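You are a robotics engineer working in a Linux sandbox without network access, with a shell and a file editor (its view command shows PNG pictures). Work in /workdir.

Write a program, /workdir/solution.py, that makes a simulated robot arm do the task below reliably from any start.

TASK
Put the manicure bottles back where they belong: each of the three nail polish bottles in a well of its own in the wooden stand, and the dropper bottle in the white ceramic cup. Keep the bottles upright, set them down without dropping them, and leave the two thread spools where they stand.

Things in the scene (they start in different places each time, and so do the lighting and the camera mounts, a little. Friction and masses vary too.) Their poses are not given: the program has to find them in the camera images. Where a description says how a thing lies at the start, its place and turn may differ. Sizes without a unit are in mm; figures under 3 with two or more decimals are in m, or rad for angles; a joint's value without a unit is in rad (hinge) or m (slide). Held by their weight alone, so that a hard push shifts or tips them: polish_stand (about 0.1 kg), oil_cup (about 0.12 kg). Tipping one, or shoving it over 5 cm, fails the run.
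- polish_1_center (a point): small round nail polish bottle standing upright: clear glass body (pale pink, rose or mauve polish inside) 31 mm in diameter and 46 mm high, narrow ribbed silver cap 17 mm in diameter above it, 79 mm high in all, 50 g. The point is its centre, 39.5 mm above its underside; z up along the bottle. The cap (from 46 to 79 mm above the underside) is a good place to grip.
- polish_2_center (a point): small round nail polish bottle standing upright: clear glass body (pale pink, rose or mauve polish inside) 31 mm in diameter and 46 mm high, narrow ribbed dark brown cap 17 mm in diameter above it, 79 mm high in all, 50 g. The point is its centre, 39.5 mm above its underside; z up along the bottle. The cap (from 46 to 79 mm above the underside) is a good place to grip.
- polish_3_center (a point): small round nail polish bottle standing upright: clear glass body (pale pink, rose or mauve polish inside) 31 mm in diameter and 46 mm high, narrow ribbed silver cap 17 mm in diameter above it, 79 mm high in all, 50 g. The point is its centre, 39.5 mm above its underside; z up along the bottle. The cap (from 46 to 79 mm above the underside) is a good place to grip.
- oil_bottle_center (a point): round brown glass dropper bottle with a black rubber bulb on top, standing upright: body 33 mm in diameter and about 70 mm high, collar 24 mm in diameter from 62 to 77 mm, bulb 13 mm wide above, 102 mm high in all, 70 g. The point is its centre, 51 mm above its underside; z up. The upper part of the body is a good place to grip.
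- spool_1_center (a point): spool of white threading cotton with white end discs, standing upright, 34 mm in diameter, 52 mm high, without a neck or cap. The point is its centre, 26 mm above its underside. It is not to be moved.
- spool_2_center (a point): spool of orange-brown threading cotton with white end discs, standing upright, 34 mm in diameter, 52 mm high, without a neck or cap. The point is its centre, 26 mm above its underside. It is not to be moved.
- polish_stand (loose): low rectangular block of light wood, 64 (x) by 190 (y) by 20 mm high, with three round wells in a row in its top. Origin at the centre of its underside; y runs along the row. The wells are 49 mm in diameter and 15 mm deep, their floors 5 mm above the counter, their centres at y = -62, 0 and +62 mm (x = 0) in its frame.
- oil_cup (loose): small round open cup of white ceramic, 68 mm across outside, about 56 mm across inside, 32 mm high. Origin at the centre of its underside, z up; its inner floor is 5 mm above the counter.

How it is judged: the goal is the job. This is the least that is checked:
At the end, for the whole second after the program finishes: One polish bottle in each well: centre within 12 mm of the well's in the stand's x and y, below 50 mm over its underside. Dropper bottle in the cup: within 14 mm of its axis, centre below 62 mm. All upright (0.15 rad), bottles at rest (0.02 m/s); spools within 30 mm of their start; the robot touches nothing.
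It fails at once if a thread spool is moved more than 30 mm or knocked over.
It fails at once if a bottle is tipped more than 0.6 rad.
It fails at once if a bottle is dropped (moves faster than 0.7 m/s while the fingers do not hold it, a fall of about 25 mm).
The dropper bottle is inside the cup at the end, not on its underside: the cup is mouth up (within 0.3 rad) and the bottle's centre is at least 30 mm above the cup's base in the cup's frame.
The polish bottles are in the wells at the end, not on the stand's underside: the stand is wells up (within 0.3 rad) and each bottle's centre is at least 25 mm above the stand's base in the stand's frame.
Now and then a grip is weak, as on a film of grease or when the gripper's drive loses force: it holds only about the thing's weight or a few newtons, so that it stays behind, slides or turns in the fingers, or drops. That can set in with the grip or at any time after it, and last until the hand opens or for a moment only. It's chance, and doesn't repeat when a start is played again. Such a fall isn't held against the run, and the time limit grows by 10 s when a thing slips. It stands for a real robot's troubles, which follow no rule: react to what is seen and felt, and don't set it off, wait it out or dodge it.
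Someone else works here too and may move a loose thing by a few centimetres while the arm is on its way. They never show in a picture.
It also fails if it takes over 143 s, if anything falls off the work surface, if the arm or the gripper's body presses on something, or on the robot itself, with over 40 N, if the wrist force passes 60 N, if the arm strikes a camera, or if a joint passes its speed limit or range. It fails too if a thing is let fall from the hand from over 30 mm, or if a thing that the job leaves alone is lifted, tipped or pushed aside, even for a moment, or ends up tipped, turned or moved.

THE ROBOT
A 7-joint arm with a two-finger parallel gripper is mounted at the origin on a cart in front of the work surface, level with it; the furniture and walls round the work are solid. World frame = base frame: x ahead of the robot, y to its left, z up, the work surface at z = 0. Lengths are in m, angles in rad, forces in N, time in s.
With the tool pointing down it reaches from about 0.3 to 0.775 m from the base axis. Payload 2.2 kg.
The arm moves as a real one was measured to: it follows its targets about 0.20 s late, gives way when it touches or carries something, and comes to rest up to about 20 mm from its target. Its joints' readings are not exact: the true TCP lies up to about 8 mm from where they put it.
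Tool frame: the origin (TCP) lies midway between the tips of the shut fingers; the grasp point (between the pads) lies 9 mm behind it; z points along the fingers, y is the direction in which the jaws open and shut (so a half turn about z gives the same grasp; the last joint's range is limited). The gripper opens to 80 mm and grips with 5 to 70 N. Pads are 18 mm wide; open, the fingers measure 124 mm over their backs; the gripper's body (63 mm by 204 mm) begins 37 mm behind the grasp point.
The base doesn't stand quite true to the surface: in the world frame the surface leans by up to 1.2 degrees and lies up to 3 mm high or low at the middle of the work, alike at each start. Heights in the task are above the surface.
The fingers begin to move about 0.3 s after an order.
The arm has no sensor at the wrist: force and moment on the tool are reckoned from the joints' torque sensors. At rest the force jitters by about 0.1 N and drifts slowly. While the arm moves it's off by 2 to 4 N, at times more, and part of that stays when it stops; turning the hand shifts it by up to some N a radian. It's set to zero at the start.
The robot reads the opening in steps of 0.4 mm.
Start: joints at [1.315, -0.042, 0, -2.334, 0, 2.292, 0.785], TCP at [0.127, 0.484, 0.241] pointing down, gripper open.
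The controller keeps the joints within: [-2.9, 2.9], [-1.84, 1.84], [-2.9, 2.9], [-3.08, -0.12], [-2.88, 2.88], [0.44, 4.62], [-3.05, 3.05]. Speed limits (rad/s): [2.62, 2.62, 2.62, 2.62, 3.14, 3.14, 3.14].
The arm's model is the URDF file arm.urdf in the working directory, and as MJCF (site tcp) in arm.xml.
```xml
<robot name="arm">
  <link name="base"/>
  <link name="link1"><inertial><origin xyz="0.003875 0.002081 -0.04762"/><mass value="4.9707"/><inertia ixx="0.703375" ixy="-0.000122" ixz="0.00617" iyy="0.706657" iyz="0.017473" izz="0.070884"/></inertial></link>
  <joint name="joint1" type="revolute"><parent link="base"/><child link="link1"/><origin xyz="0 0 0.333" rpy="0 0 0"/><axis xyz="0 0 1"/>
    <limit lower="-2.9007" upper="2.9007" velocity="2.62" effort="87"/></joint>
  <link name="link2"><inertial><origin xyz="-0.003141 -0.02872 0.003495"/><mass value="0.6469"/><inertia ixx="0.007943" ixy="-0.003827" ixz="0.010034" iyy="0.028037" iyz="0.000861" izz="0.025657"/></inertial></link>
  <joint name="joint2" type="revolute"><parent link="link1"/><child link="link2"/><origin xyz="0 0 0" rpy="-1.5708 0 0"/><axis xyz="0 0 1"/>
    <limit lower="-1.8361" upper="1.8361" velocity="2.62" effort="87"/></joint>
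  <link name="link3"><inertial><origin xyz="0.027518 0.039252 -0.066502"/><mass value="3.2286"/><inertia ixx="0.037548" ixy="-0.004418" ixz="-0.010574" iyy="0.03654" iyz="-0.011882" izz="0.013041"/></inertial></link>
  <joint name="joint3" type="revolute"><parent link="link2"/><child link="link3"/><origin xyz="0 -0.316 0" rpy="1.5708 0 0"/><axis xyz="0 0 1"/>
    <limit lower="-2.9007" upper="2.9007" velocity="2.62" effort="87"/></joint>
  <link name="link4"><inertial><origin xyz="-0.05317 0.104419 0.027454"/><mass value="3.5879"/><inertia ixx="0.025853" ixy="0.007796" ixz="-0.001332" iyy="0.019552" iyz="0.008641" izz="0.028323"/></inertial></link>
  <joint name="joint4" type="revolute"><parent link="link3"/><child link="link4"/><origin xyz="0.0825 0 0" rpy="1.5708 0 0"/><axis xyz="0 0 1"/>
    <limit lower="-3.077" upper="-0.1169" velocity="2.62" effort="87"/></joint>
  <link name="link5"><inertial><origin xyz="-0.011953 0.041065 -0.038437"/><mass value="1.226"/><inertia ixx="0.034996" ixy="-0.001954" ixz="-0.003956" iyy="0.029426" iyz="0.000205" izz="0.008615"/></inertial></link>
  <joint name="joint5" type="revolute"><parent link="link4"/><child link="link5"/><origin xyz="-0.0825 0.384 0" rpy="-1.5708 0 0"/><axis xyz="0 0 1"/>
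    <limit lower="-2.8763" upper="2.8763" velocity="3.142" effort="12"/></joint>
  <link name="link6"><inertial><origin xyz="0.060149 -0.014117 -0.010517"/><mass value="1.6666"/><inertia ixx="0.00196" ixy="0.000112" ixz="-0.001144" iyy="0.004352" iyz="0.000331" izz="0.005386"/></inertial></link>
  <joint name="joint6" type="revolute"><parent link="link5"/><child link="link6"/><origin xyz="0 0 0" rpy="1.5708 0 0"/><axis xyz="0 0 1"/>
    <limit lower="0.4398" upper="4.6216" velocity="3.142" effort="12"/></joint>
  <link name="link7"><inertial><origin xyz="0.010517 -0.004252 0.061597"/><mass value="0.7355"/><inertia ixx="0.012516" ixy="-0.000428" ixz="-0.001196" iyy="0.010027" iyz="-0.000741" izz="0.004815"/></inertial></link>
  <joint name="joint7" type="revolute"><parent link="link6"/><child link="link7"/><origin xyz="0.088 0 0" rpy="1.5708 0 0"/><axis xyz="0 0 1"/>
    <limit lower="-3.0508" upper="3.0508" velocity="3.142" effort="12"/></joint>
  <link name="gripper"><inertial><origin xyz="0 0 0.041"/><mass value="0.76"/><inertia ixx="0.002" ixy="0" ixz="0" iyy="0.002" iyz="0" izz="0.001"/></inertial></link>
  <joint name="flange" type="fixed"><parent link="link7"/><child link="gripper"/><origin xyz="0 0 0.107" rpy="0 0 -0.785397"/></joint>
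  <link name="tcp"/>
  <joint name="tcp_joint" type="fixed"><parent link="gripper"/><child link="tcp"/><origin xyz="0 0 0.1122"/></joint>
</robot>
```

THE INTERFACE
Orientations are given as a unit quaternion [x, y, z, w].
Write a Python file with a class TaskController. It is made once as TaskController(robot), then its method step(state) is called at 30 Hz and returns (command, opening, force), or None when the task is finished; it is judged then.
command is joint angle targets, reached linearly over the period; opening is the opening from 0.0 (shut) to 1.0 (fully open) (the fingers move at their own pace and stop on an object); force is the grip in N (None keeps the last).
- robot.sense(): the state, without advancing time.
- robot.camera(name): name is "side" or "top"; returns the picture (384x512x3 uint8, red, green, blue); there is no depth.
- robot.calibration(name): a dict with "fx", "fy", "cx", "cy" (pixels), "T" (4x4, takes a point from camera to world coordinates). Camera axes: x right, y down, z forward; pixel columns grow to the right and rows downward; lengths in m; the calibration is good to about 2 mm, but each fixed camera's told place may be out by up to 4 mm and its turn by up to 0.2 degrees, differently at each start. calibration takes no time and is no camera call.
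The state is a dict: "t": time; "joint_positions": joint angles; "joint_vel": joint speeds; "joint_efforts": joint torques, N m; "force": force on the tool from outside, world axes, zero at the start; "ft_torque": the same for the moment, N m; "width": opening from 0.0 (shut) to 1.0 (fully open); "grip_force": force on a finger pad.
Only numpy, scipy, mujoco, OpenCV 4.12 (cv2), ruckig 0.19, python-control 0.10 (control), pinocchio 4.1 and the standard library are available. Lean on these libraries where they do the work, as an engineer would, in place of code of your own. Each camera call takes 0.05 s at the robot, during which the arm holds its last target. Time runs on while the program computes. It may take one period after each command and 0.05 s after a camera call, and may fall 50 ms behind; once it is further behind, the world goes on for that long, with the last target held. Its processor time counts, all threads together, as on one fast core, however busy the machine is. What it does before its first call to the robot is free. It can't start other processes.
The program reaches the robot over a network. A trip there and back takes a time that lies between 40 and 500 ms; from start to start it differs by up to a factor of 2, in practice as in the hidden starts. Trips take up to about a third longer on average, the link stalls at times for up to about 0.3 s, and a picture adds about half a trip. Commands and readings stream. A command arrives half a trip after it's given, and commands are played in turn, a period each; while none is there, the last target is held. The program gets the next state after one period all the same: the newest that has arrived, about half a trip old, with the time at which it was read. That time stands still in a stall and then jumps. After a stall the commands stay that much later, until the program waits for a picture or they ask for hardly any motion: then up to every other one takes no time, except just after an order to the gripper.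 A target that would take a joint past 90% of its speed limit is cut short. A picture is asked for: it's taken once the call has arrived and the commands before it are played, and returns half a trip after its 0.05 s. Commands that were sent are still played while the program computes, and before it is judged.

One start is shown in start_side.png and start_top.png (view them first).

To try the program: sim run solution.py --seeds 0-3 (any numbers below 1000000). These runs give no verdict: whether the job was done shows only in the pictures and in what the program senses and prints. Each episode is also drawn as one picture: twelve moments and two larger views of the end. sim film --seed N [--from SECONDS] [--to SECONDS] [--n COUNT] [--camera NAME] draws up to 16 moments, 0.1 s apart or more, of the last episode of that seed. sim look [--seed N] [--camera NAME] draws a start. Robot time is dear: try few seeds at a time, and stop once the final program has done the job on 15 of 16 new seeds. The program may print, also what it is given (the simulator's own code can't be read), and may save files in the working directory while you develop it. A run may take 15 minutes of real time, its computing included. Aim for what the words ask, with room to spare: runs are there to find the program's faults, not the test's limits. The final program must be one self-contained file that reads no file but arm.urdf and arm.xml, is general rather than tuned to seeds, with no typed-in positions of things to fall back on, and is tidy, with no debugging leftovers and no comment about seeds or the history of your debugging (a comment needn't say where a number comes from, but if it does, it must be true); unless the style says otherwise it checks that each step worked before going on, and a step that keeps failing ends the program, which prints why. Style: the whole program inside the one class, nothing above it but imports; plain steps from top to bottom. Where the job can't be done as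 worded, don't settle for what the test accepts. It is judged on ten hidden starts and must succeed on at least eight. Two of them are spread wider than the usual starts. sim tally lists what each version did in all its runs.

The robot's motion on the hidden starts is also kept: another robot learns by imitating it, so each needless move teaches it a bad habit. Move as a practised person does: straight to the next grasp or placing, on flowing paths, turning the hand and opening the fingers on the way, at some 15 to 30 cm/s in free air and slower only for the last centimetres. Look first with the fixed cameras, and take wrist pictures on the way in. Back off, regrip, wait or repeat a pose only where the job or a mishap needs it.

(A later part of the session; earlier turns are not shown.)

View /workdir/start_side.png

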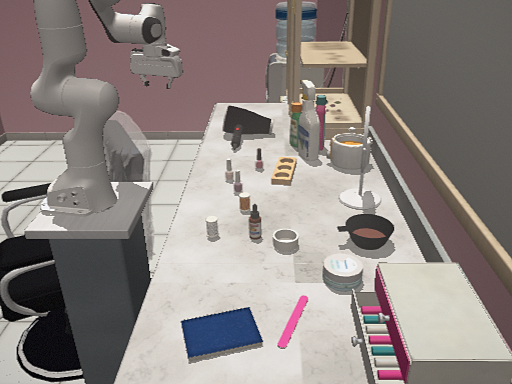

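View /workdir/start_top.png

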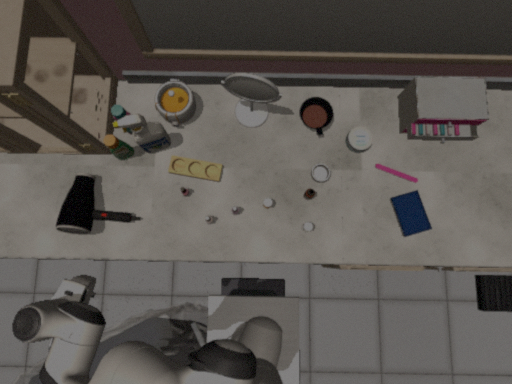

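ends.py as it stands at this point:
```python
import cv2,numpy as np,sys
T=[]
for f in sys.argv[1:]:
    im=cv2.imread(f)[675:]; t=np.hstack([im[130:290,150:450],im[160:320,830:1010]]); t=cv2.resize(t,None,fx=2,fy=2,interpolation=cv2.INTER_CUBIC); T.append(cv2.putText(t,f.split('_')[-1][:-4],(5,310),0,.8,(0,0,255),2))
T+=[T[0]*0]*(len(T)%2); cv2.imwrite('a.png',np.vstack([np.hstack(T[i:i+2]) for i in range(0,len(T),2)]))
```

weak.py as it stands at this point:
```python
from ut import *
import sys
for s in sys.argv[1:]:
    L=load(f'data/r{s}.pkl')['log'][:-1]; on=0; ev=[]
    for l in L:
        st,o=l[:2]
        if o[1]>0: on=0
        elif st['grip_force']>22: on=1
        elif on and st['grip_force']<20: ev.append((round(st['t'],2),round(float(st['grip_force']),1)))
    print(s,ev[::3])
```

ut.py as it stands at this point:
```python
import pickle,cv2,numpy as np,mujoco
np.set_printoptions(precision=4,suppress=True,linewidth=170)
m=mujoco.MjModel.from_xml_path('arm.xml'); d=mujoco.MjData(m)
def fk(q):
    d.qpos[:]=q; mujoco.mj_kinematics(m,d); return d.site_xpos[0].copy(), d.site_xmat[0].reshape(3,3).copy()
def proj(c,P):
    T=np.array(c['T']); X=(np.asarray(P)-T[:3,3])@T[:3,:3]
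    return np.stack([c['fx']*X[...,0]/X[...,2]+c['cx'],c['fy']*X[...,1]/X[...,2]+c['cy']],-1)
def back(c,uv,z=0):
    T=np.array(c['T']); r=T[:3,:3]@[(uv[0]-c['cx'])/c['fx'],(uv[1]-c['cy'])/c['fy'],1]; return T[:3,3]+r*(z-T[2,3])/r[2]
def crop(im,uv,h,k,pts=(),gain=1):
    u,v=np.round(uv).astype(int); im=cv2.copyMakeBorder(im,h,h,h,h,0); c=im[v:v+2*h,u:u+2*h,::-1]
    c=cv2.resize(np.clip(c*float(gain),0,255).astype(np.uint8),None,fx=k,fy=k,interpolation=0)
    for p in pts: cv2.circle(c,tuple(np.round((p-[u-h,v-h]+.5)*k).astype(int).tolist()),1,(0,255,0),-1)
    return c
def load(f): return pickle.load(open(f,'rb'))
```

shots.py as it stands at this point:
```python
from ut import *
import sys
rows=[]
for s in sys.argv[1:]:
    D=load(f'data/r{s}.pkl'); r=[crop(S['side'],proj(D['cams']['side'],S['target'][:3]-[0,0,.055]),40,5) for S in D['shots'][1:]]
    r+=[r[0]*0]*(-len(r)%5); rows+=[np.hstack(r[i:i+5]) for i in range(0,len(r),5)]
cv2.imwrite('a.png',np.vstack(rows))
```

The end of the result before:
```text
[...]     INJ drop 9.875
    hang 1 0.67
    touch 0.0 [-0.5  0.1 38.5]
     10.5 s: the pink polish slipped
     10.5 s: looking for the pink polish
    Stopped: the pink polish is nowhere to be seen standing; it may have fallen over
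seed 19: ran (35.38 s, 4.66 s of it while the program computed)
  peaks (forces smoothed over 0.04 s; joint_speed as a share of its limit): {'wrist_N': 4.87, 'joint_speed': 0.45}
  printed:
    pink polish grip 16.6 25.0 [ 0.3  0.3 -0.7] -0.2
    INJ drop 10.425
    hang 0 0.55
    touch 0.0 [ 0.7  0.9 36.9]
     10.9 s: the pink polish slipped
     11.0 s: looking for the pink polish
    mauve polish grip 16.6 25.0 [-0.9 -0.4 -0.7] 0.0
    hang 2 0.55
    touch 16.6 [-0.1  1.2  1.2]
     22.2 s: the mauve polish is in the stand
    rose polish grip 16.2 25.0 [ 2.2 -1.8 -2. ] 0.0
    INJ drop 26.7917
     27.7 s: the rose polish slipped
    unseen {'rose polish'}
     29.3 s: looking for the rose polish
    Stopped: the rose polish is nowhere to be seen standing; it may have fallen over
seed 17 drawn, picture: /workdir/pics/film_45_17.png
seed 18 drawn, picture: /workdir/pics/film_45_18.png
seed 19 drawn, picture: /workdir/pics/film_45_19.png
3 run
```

```bash
cd /workdir; python ends.py pics/film_42_*.png pics/film_45_*.png; python weak.py 15 16
```

View /workdir/a.png

```text
15 [(7.78, 3.0), (7.88, 3.0), (7.97, 3.0), (8.07, 3.0), (8.18, 3.0), (8.26, 3.0), (8.37, 3.0), (8.46, 3.0), (8.57, 3.0), (8.67, 3.0), (8.68, 3.0), (8.88, 3.0), (8.98, 3.0), (9.07, 3.0), (9.18, 3.0), (9.18, 3.0), (9.18, 3.0), (14.09, 0.0), (14.19, 0.0), (14.29, 0.0), (14.4, 0.0), (14.5, 0.0), (18.52, 17.8), (18.63, 17.6), (18.71, 17.6), (18.82, 17.6), (18.92, 17.6), (19.02, 17.6), (19.13, 17.6), (19.22, 17.6), (19.31, 17.6), (19.43, 17.6), (19.52, 17.6), (19.63, 17.6), (19.71, 17.6), (19.83, 17.6), (19.93, 17.6), (20.03, 17.6), (20.12, 17.6), (20.46, 17.6), (20.57, 17.6), (20.67, 17.6), (20.76, 17.6), (20.87, 17.6), (20.97, 17.6), (21.07, 17.6), (21.17, 17.6), (61.18, 8.6), (61.28, 8.5), (61.38, 8.5), (61.48, 8.5), (61.51, 8.5), (61.67, 8.5), (61.76, 8.5), (61.88, 8.5), (61.98, 8.5), (62.08, 8.5), (62.17, 8.5), (62.28, 8.5), (62.38, 8.5), (62.46, 8.5), (62.58, 8.5), (62.67, 8.5), (62.77, 8.5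), (62.88, 8.5), (62.96, 8.5), (63.08, 8.5), (63.18, 8.5), (63.27, 8.5), (63.38, 8.5), (63.77, 8.5), (63.89, 8.5), (63.98, 8.5), (64.08, 8.5), (64.17, 8.5), (64.27, 8.5), (64.39, 8.5), (64.49, 8.5), (64.58, 8.5), (64.68, 8.5), (64.79, 8.5), (64.88, 8.5), (64.98, 8.5), (65.08, 8.5), (65.17, 8.5), (65.29, 8.5)]
16 [(8.59, 3.0), (8.68, 3.0), (8.79, 3.0), (8.82, 3.0), (8.82, 3.0), (9.08, 3.0), (9.18, 3.0), (9.28, 3.0), (9.39, 3.0), (9.48, 3.0), (9.58, 3.0), (9.68, 3.0), (9.79, 3.0), (15.34, 0.0), (15.45, 0.0), (15.53, 0.0), (15.65, 0.0), (15.75, 0.0), (19.43, 3.2), (19.53, 2.6), (19.63, 2.6), (19.73, 2.5), (19.82, 2.6), (19.94, 2.6), (20.03, 2.6), (20.13, 2.6), (20.23, 2.6), (20.34, 2.6)]
```

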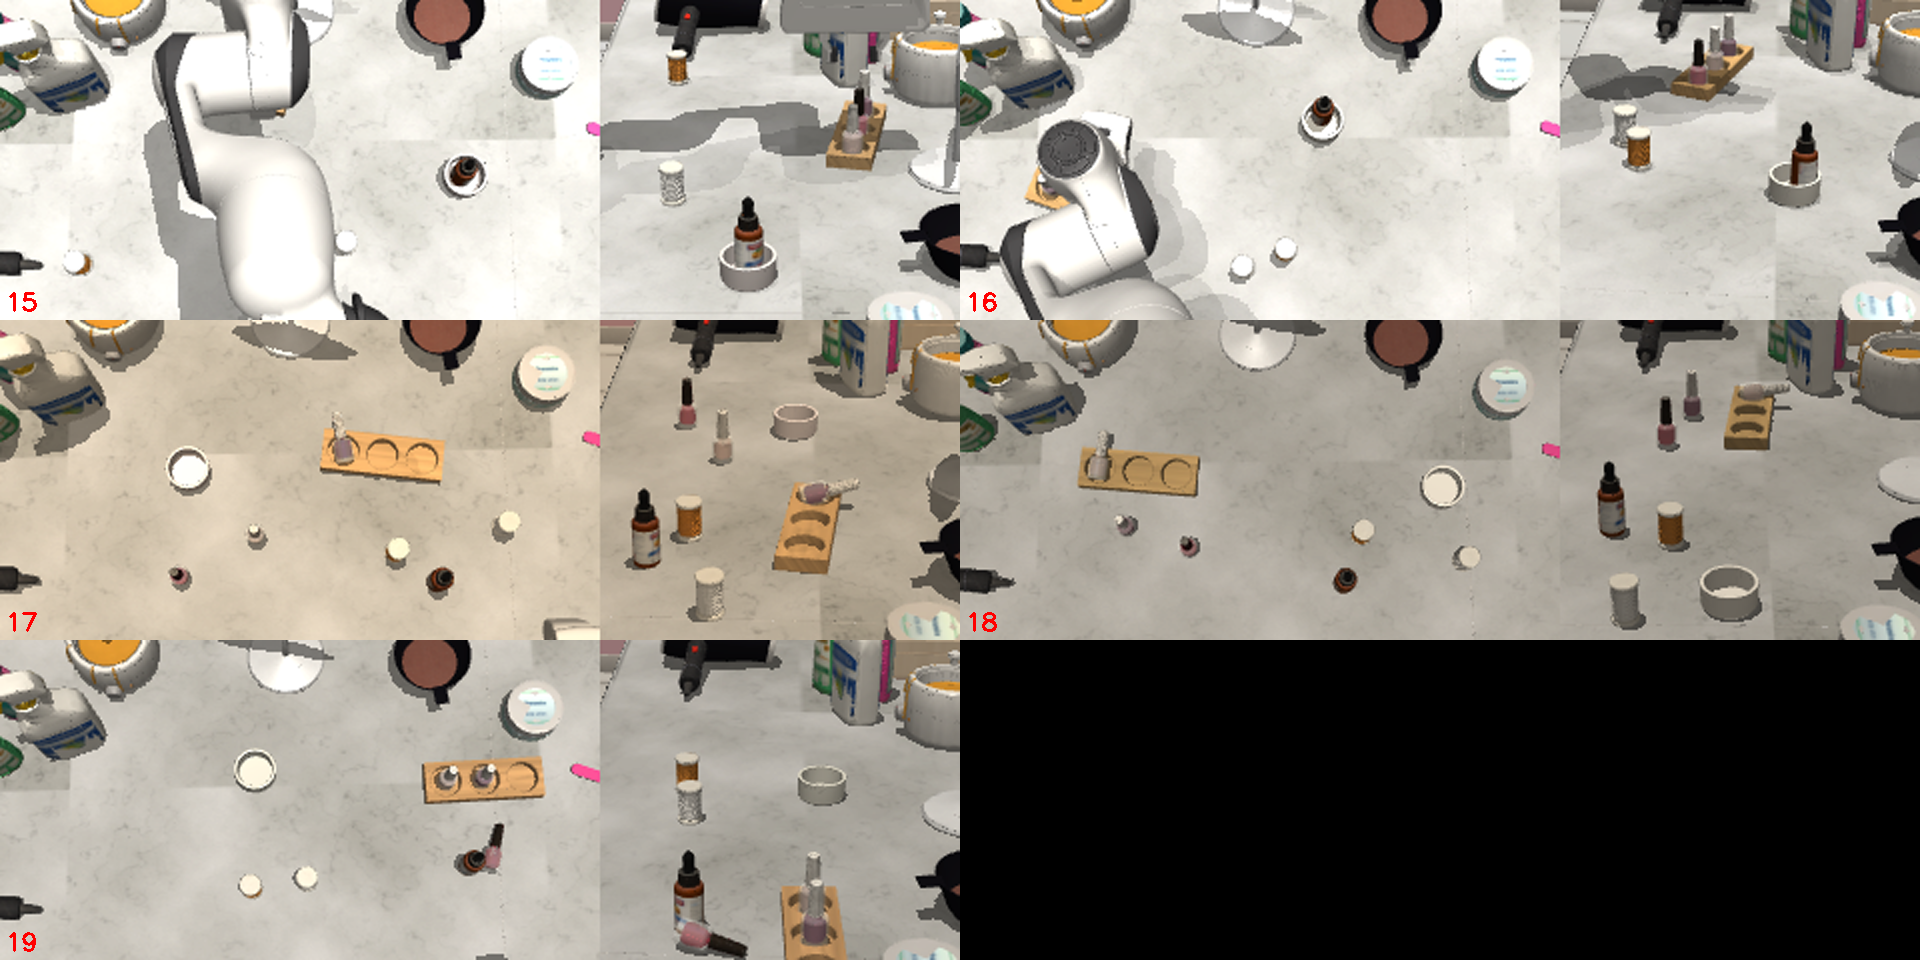

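```bash
cd /workdir; python - <<'E'
from ut import *
A=[];B=[];A2=[]
for s in range(3,15):
    D=load(f'data/r{s}.pkl'); L=D['log'][:-1]; F=np.array([l[0]['force'][2] for l in L]); op=np.array([l[1][1] for l in L]); Z=np.array([fk(l[0]['joint_positions'])[0][2] for l in L])
    for k in np.flatnonzero(np.diff(op)):
        S=[S for S in D['shots'] if S['i']<=k][-1]; i=S['i']; b=S['states']['side']['force'][2]
        if op[k]==0:
            f=F[i+1:k][Z[i+1:k]>Z[k]+.005]; A.append(f.max()-b); A2.append(max(f[j]-np.median(np.r_[b,f[:j]][-18:]) for j in range(len(f))))
        else: B.append(F[i+1:k].max()-b)
for X in (A,A2,B): print(np.sort(X)[-10:])
E
sed -n 1,330p solution.py; awk 'length>120' solution.py | wc -l; wc -l solution.py
```

```text
[1.9997 2.0584 2.1476 2.1554 2.1907 2.2145 2.2798 2.3368 2.7822 3.6427]
[1.669  1.7002 1.7058 1.8855 1.8883 1.8889 2.1294 2.2094 2.6979 3.6427]
[2.0283 2.0388 2.2767 2.2833 2.3266 2.3465 2.492  2.69   2.864  3.0194]
import itertools
import math
from collections import Counter, deque

import cv2
import mujoco
import numpy as np
from scipy.optimize import linear_sum_assignment
from scipy.spatial.distance import cdist


class TaskController:
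    """Puts the polish bottles in the stand's wells and the dropper bottle in the cup.

    Things are found by matching drawings of their known shapes to both pictures. One
    Kalman filter holds their places together with the errors of the cameras, of the
    joint readings and of the counter's lie; sightings of the finger pads and of the dark
    disc on the wrist tie the arm to the same frame. The job is the generator `run`.
    """

    DT = 1 / 30
    VIEWS = ("top", "side")
    POLISH = ("pink polish", "rose polish", "mauve polish")
    BOTTLES = POLISH + ("dropper",)
    THINGS = BOTTLES + ("white spool", "orange spool", "cup", "stand")
    SEARCH_X, SEARCH_Y = (0.26, 0.76), (-0.5, 0.5)
    WELLS = (-0.062, 0.0, 0.062)
    FLOOR = 0.005
    OPEN, GRIP_FORCE = 0.045, 25.0
    BROADSIDE = np.pi / 2  # the hand's yaw at which the side camera sees both pads

    # The servo, fitted to recorded motion: springs and dampers at the joints and at the
    # flange, joint friction, and an uncompensated weight (N) at the hand.
    JOINT_STIFFNESS = np.diag([39, 31, 49, 24, 35, 25, 10])
    JOINT_DAMPING = np.diag([5.3, 7.3, 5.4, 6.1, 3.0, 2.4, 1.3])
    FLANGE_STIFFNESS = np.diag([390, 390, 390, 18, 18, 18])
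    FLANGE_DAMPING = np.diag([36, 36, 36, 2.3, 2.3, 2.3])
    FRICTION = np.array([0.75, 1.05, 0.0, 0.75, 0.0, 0.68, 0.38])
    SAG = 3.0
    # True joint angles less their readings, fitted to pictures of the hand; the filter refines them.
    READING_OFFSETS = np.array([-0.002, 0.0015, 0.0045, 0.0, 0.025, -0.014, 0.0])

    # Filter state: shift and turn of each camera, joint offsets, the counter's height and
    # slopes, then x, y and yaw of each thing.
    JOINTS, COUNTER, FIRST_THING = slice(12, 19), slice(19, 22), 22

    # Colours are (brightness, redness, yellowness) relative to the bare counter.
    OPPONENT = np.float32([[1 / 3, 1 / 3, 1 / 3], [3, -3, 0], [0.5, 0.5, -1]])
    PAINT = {
        "glass": (-0.38, 0.0, 0.0), "pink": (-0.36, 0.2, 0.05), "rose": (-0.52, 0.48, 0.05),
        "mauve": (-0.55, 0.22, 0.01), "pink top": (-0.1, 0.17, 0.04), "rose top": (-0.3, 0.5, 0.05),
        "mauve top": (-0.28, 0.23, 0.01), "silver": (-0.44, 0.04, 0.02), "silver top": (0.16, 0.02, 0.01),
        "black": (-0.78, 0.07, 0.03), "black top": (-0.42, 0.09, 0.04), "brown": (-0.68, 0.5, 0.15),
        "label": (-0.48, 0.1, 0.03), "white": (-0.36, 0.03, 0.02), "white top": (0.19, 0.04, 0.04),
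        "orange": (-0.54, 0.47, 0.22), "wood": (-0.55, 0.33, 0.17), "wood top": (-0.07, 0.63, 0.35),
        "shadow": (-0.42, 0.0, 0.0), "shell": (-0.25, 0.0, 0.0), "rubber": (-0.75, 0.0, 0.0),
        "shell top": (0.0, 0.0, 0.0), "rubber top": (-0.55, 0.0, 0.0),
    }

    HIDDEN = 0.3  # the likeness given to what cannot be seen

    def __init__(self, robot):
        cv2.setNumThreads(1)
        self.robot = robot
        self.model = mujoco.MjModel.from_xml_path("arm.xml")
        self.data = mujoco.MjData(self.model)
        self.shapes = {name: self.shape_of(name) for name in self.THINGS}
        spread = np.r_[np.tile(np.repeat([0.0025, 0.002], 3), 2), np.full(4, 0.003), np.full(3, 0.008),
                       0.002, 0.012, 0.012, np.zeros(3 * len(self.THINGS))]
        self.x, self.cov = np.zeros(len(spread)), np.diag(spread ** 2)
        self.standing = set()
        self.placed = {}
        self.pictures = {}
        self.clutter = np.zeros((0, 4))
        self.dark_scenery = None
        self.shadow = np.zeros(2)  # how far a shadow falls per unit of height
        self.wall_light = 0.0
        self.cameras = {view: robot.calibration(view) for view in self.VIEWS}
        self.state = robot.sense()
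        joints = self.state["joint_positions"] + self.READING_OFFSETS
        position, axes = self.forward(joints)
        self.target = np.r_[position, np.arctan2(axes[1, 0], axes[0, 0])]  # x, y, z, yaw
        self.joints = self.inverse(self.target, joints)
        self.start_tilt = joints - self.joints
        self.trim, self.sliding, self.speeds = np.zeros(3), np.zeros(7), np.zeros(7)
        self.recent = deque([(position, self.trim)] * 20, maxlen=20)
        self.held, self.hang = None, 0.0  # the bottle in the hand; how far its underside is below the TCP
        self.last_held_at = position
        self.opening = 0.08
        self.job = self.run()

    def step(self, state):
        self.state = state
        if self.held and not self.empty():
            self.last_held_at = self.position()
        try:
            return next(self.job, None)
        except RuntimeError as reason:
            print(f"Stopped: {reason}")
            return None

    # ------------------------------------------------------------------ the job

    def run(self):
        self.survey()
        tries = Counter()
        while len(self.placed) < len(self.BOTTLES):
            name, seat = self.choose_next()
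            tries[name] += 1
            if tries[name] > 5:
                raise RuntimeError(f"five tries did not get the {name} into the {seat[0]}")
            if (yield from self.pick(name)) and (yield from self.place(name, seat)):
                self.report(f"the {name} is in the {seat[0]}")
            if len(self.placed) == len(self.BOTTLES):
                yield from self.check_result()
        self.report("done")

    def report(self, news):
        print(f"{self.state['t']:5.1f} s: {news}")

    def survey(self):
        """Find everything; the boldest things come first, as they show how the light falls."""
        for _ in range(3):
            self.standing.clear()
            self.take_pictures()
            self.find_stand()
            if self.find_round_things(("rose polish", "dropper", "orange spool")):
                self.find_light()
            self.standing &= {"stand"}
            for name in self.find_round_things(self.THINGS[:-1]):
                self.measure(name)
            missing = sorted(set(self.THINGS) - self.standing)
            if not missing:
                self.find_clutter()
                self.dark_scenery = (self.pictures["side"]["colours"][..., 0] < -0.5) & (self.usable("side") > 0)
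                return
        raise RuntimeError(f"could not find: {', '.join(missing)}")

    def pick(self, name):
        """Go over a bottle, see that it is still there, and grip it. True if it is gripped."""
        height, tips, thickness = self.grip_of(name)
        self.opening = self.OPEN
        if not (yield from self.hover(name, name, lambda: self.pose(name), height + 0.022)):
            return False
        above, grasp = self.target, self.aim(self.pose(name), tips, self.target[3])
        bumped = self.feeler(7)

        def arrived():
            return np.all(np.abs(grasp[:3] - self.position()) < [0.003, 0.003, 0.008])

        if not (yield from self.follow(self.line(grasp, 0.09), bumped)):
            yield from self.wait(lambda: arrived() or bumped(), 1.5)
        if bumped() or np.linalg.norm(grasp[:3] - self.position()) > 0.01:
            self.report(f"the hand met something on its way down to the {name}")
            self.avoid_this_yaw()
            self.give_way()
            yield from self.follow(self.line(above, 0.1))
            yield from self.find_again(name)
            return False

        self.opening = 0.0
        yield from self.wait(lambda: not self.weak() or self.empty(), 1.4)
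        self.hang = tips + self.position()[2] - grasp[2]
        if self.weak() or abs(self.gap() - thickness) > 0.006:
            self.report(f"no good grip on the {name}")
            yield from self.release()
            return False
        self.held = name
        self.standing.remove(name)
        return True

    def place(self, name, seat):
        """Carry the bottle to its seat and lower it until it stands. True if it was left there."""
        holder = seat[0]
        clearance = 0.057 if holder == "cup" else 0.045
        for _ in range(2):
            if not (yield from self.hover(name, holder, lambda: self.seat_pose(seat), clearance)):
                break
            stopped_short = yield from self.set_down(self.seat_pose(seat), self.FLOOR)
            if self.empty():
                break
            if stopped_short < 0.0095:
                yield from self.release()
                self.placed[name] = seat
                self.standing.add(name)
                return True
            self.report(f"the {name} stopped {1000 * stopped_short:.0f} mm above the floor of the {holder}")
        else:
            yield from self.follow(self.arc(self.aim(self.pose(name), 0.03 + self.hang, self.yaw_for(name, self.pose(name)))))
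            yield from self.put_back(name)
            yield from self.find_again(holder)
            return False
        self.report(f"the {name} slipped")
        yield from self.put_back(name)
        return False

    def hover(self, name, watched, place, height):
        """Bring the hand over a place, following the watched thing if it has been moved. True once there."""
        searched = False
        for _ in range(4):
            goal = self.aim(place(), height + self.hang, self.yaw_for(name, place()))
            if (yield from self.follow(self.arc(goal), self.slipping)):
                yield from self.brake()
                return False
            expected = place()
            unseen = self.look(("side",) if self.held or self.placed else self.VIEWS)
            if self.held and self.empty():
                return False
            if watched in unseen and not searched:
                searched = True
                yield from self.find_again(watched)
            elif math.dist(place()[:2], expected[:2]) < 0.008:
                return True
        raise RuntimeError(f"the {watched} does not stay in one place")

    def set_down(self, pose, floor):
        """Lower the held bottle until it touches; returns how far above the floor that was."""
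        seated = self.aim(pose, floor + self.hang, self.target[3])
        path = self.line(seated + [0, 0, 0.007, 0], 0.08)
        creep = self.profile(0.024, 0.025, len(path) - 12)
        path = self.padded(path, len(creep) + 10) - np.outer(self.padded(creep, len(creep) + 10), [0, 0, 0.024, 0])
        touched = self.feeler(4)
        yield from self.follow(path, lambda: touched() or self.empty(), trimmed=(1, 1, 0))
        self.give_way()
        return self.target[2] - seated[2]

    def release(self):
        self.opening, self.held, self.hang = self.OPEN, None, 0.0
        if not (yield from self.wait(lambda: self.gap() > 0.03, 2.0, trimmed=0)):
            raise RuntimeError("the fingers do not open")

    def slipping(self):
        """Whether the bottle is gone, or weakly held while it can still be put straight back."""
        if not self.held:
            return False
        return self.empty() or (self.weak() and math.dist(self.target[:2], self.pose(self.held)[:2]) < 0.015)

    def put_back(self, name):
        """Stand the bottle where it came from or, if it has left the fingers, see where it has gone."""
        near_start = math.dist(self.last_held_at[:2], self.pose(name)[:2]) < 0.03
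        if not self.empty():
            yield from self.set_down(self.pose(name), 0.0)
        yield from self.release()
        self.standing.add(name)
        if not near_start:
            self.put(name, np.r_[self.last_held_at[:2], 0])
            yield from self.find_again(name)

    def check_result(self):
        """Lift the hand clear and see that the bottles stand where they were put."""
        yield from self.follow(self.line(np.r_[self.target[:2], max(0.15, self.target[2]), self.target[3]], 0.2))
        for name in sorted(self.look() & set(self.BOTTLES)):
            yield from self.find_again(name)

    def look(self, views=VIEWS):
        """Update hand and things from fresh pictures; returns the things not seen where expected."""
        self.take_pictures(views)
        self.recent.extend([(self.target[:3].copy(), self.trim)] * self.recent.maxlen)
        self.measure_hand()
        unseen = {name for name in reversed(self.THINGS) if name in self.standing and not self.track(name)}
        self.state = self.robot.sense()
        return unseen

    def find_again(self, name):
        """Swing the arm aside so that the top camera sees a thing that has gone astray."""
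        self.report(f"looking for the {name}")
        pose = self.pose(name)
        bearing = math.atan2(pose[1], pose[0])
        for aside in (bearing + 0.75, bearing - 0.85) if bearing < 0.3 else (bearing - 0.95, 1.3):
            x, y, _ = self.turn(np.clip(aside, -1.0, 1.3)) @ [0.38, 0, 0]
            yield from self.follow(self.arc(np.array([x, y, 0.2, self.BROADSIDE])))
            self.standing.discard(name)
            self.placed.pop(name, None)
            self.look()
            if self.find_in_seat(name):
                return
            if name == "stand":
                self.find_stand()
            else:
                self.find_round_things([name], least=0.55)
            if name in self.standing:
                self.measure(name)
                return
        raise RuntimeError(f"the {name} is nowhere to be seen standing; it may have fallen over")

    # ------------------------------------------------------------------ planning

    @staticmethod
    def grip_of(name):
        """A bottle's height, the height of the fingertips when gripping, and its thickness there."""
        return (0.102, 0.066, 0.024) if name == "dropper" else (0.079, 0.053, 0.017)

    def poses(self):
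        return {name: self.pose(name) for name in self.standing}

    def free_seats(self):
        """Seats are (holder, distance along the holder's y)."""
        return [seat for seat in [("cup", 0.0)] + [("stand", y) for y in self.WELLS] if seat not in self.placed.values()]

    def belongs(self, name, seat):
        return name in (self.POLISH if seat[0] == "stand" else ("dropper",))

    def seat_pose(self, seat):
        holder, along = seat
        return np.r_[self.on_counter(self.pose(holder), [0, along, 0])[:2], 0]

    def choose_next(self):
        """First bottle and seat of the order with the least travel and the most room for the hand."""
        todo = [name for name in self.BOTTLES if name not in self.placed]
        seats = {seat: self.seat_pose(seat) for seat in self.free_seats()}
        poses, costs = self.poses(), {}

        def cost_of(moves):
            cost, hand = 0, self.target
            for k, (name, seat) in enumerate(moves):
                key = frozenset(moves[:k]), name, seat
                if key not in costs:
                    scene = poses | {done: seats[its_seat] for done, its_seat in moves[:k]}
                    costs[key] = sum(self.choose_yaw(name, at, scene, self.BROADSIDE)[1] for at in (poses[name], seats[seat]))
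                cost += costs[key] + math.dist(hand[:2], poses[name][:2]) + 1.5 * math.dist(poses[name][:2], seats[seat][:2])
                hand = seats[seat]
            return cost

        plans = [list(zip(order, chosen)) for order in itertools.permutations(todo) for chosen in itertools.permutations(seats)
                 if all(map(self.belongs, order, chosen))]
        return min(plans, key=cost_of)[0]

    def obstacles(self, poses):
        """Things as upright cylinders: rows of x, y, radius and height."""
        rows = []
9
1048 solution.py
```

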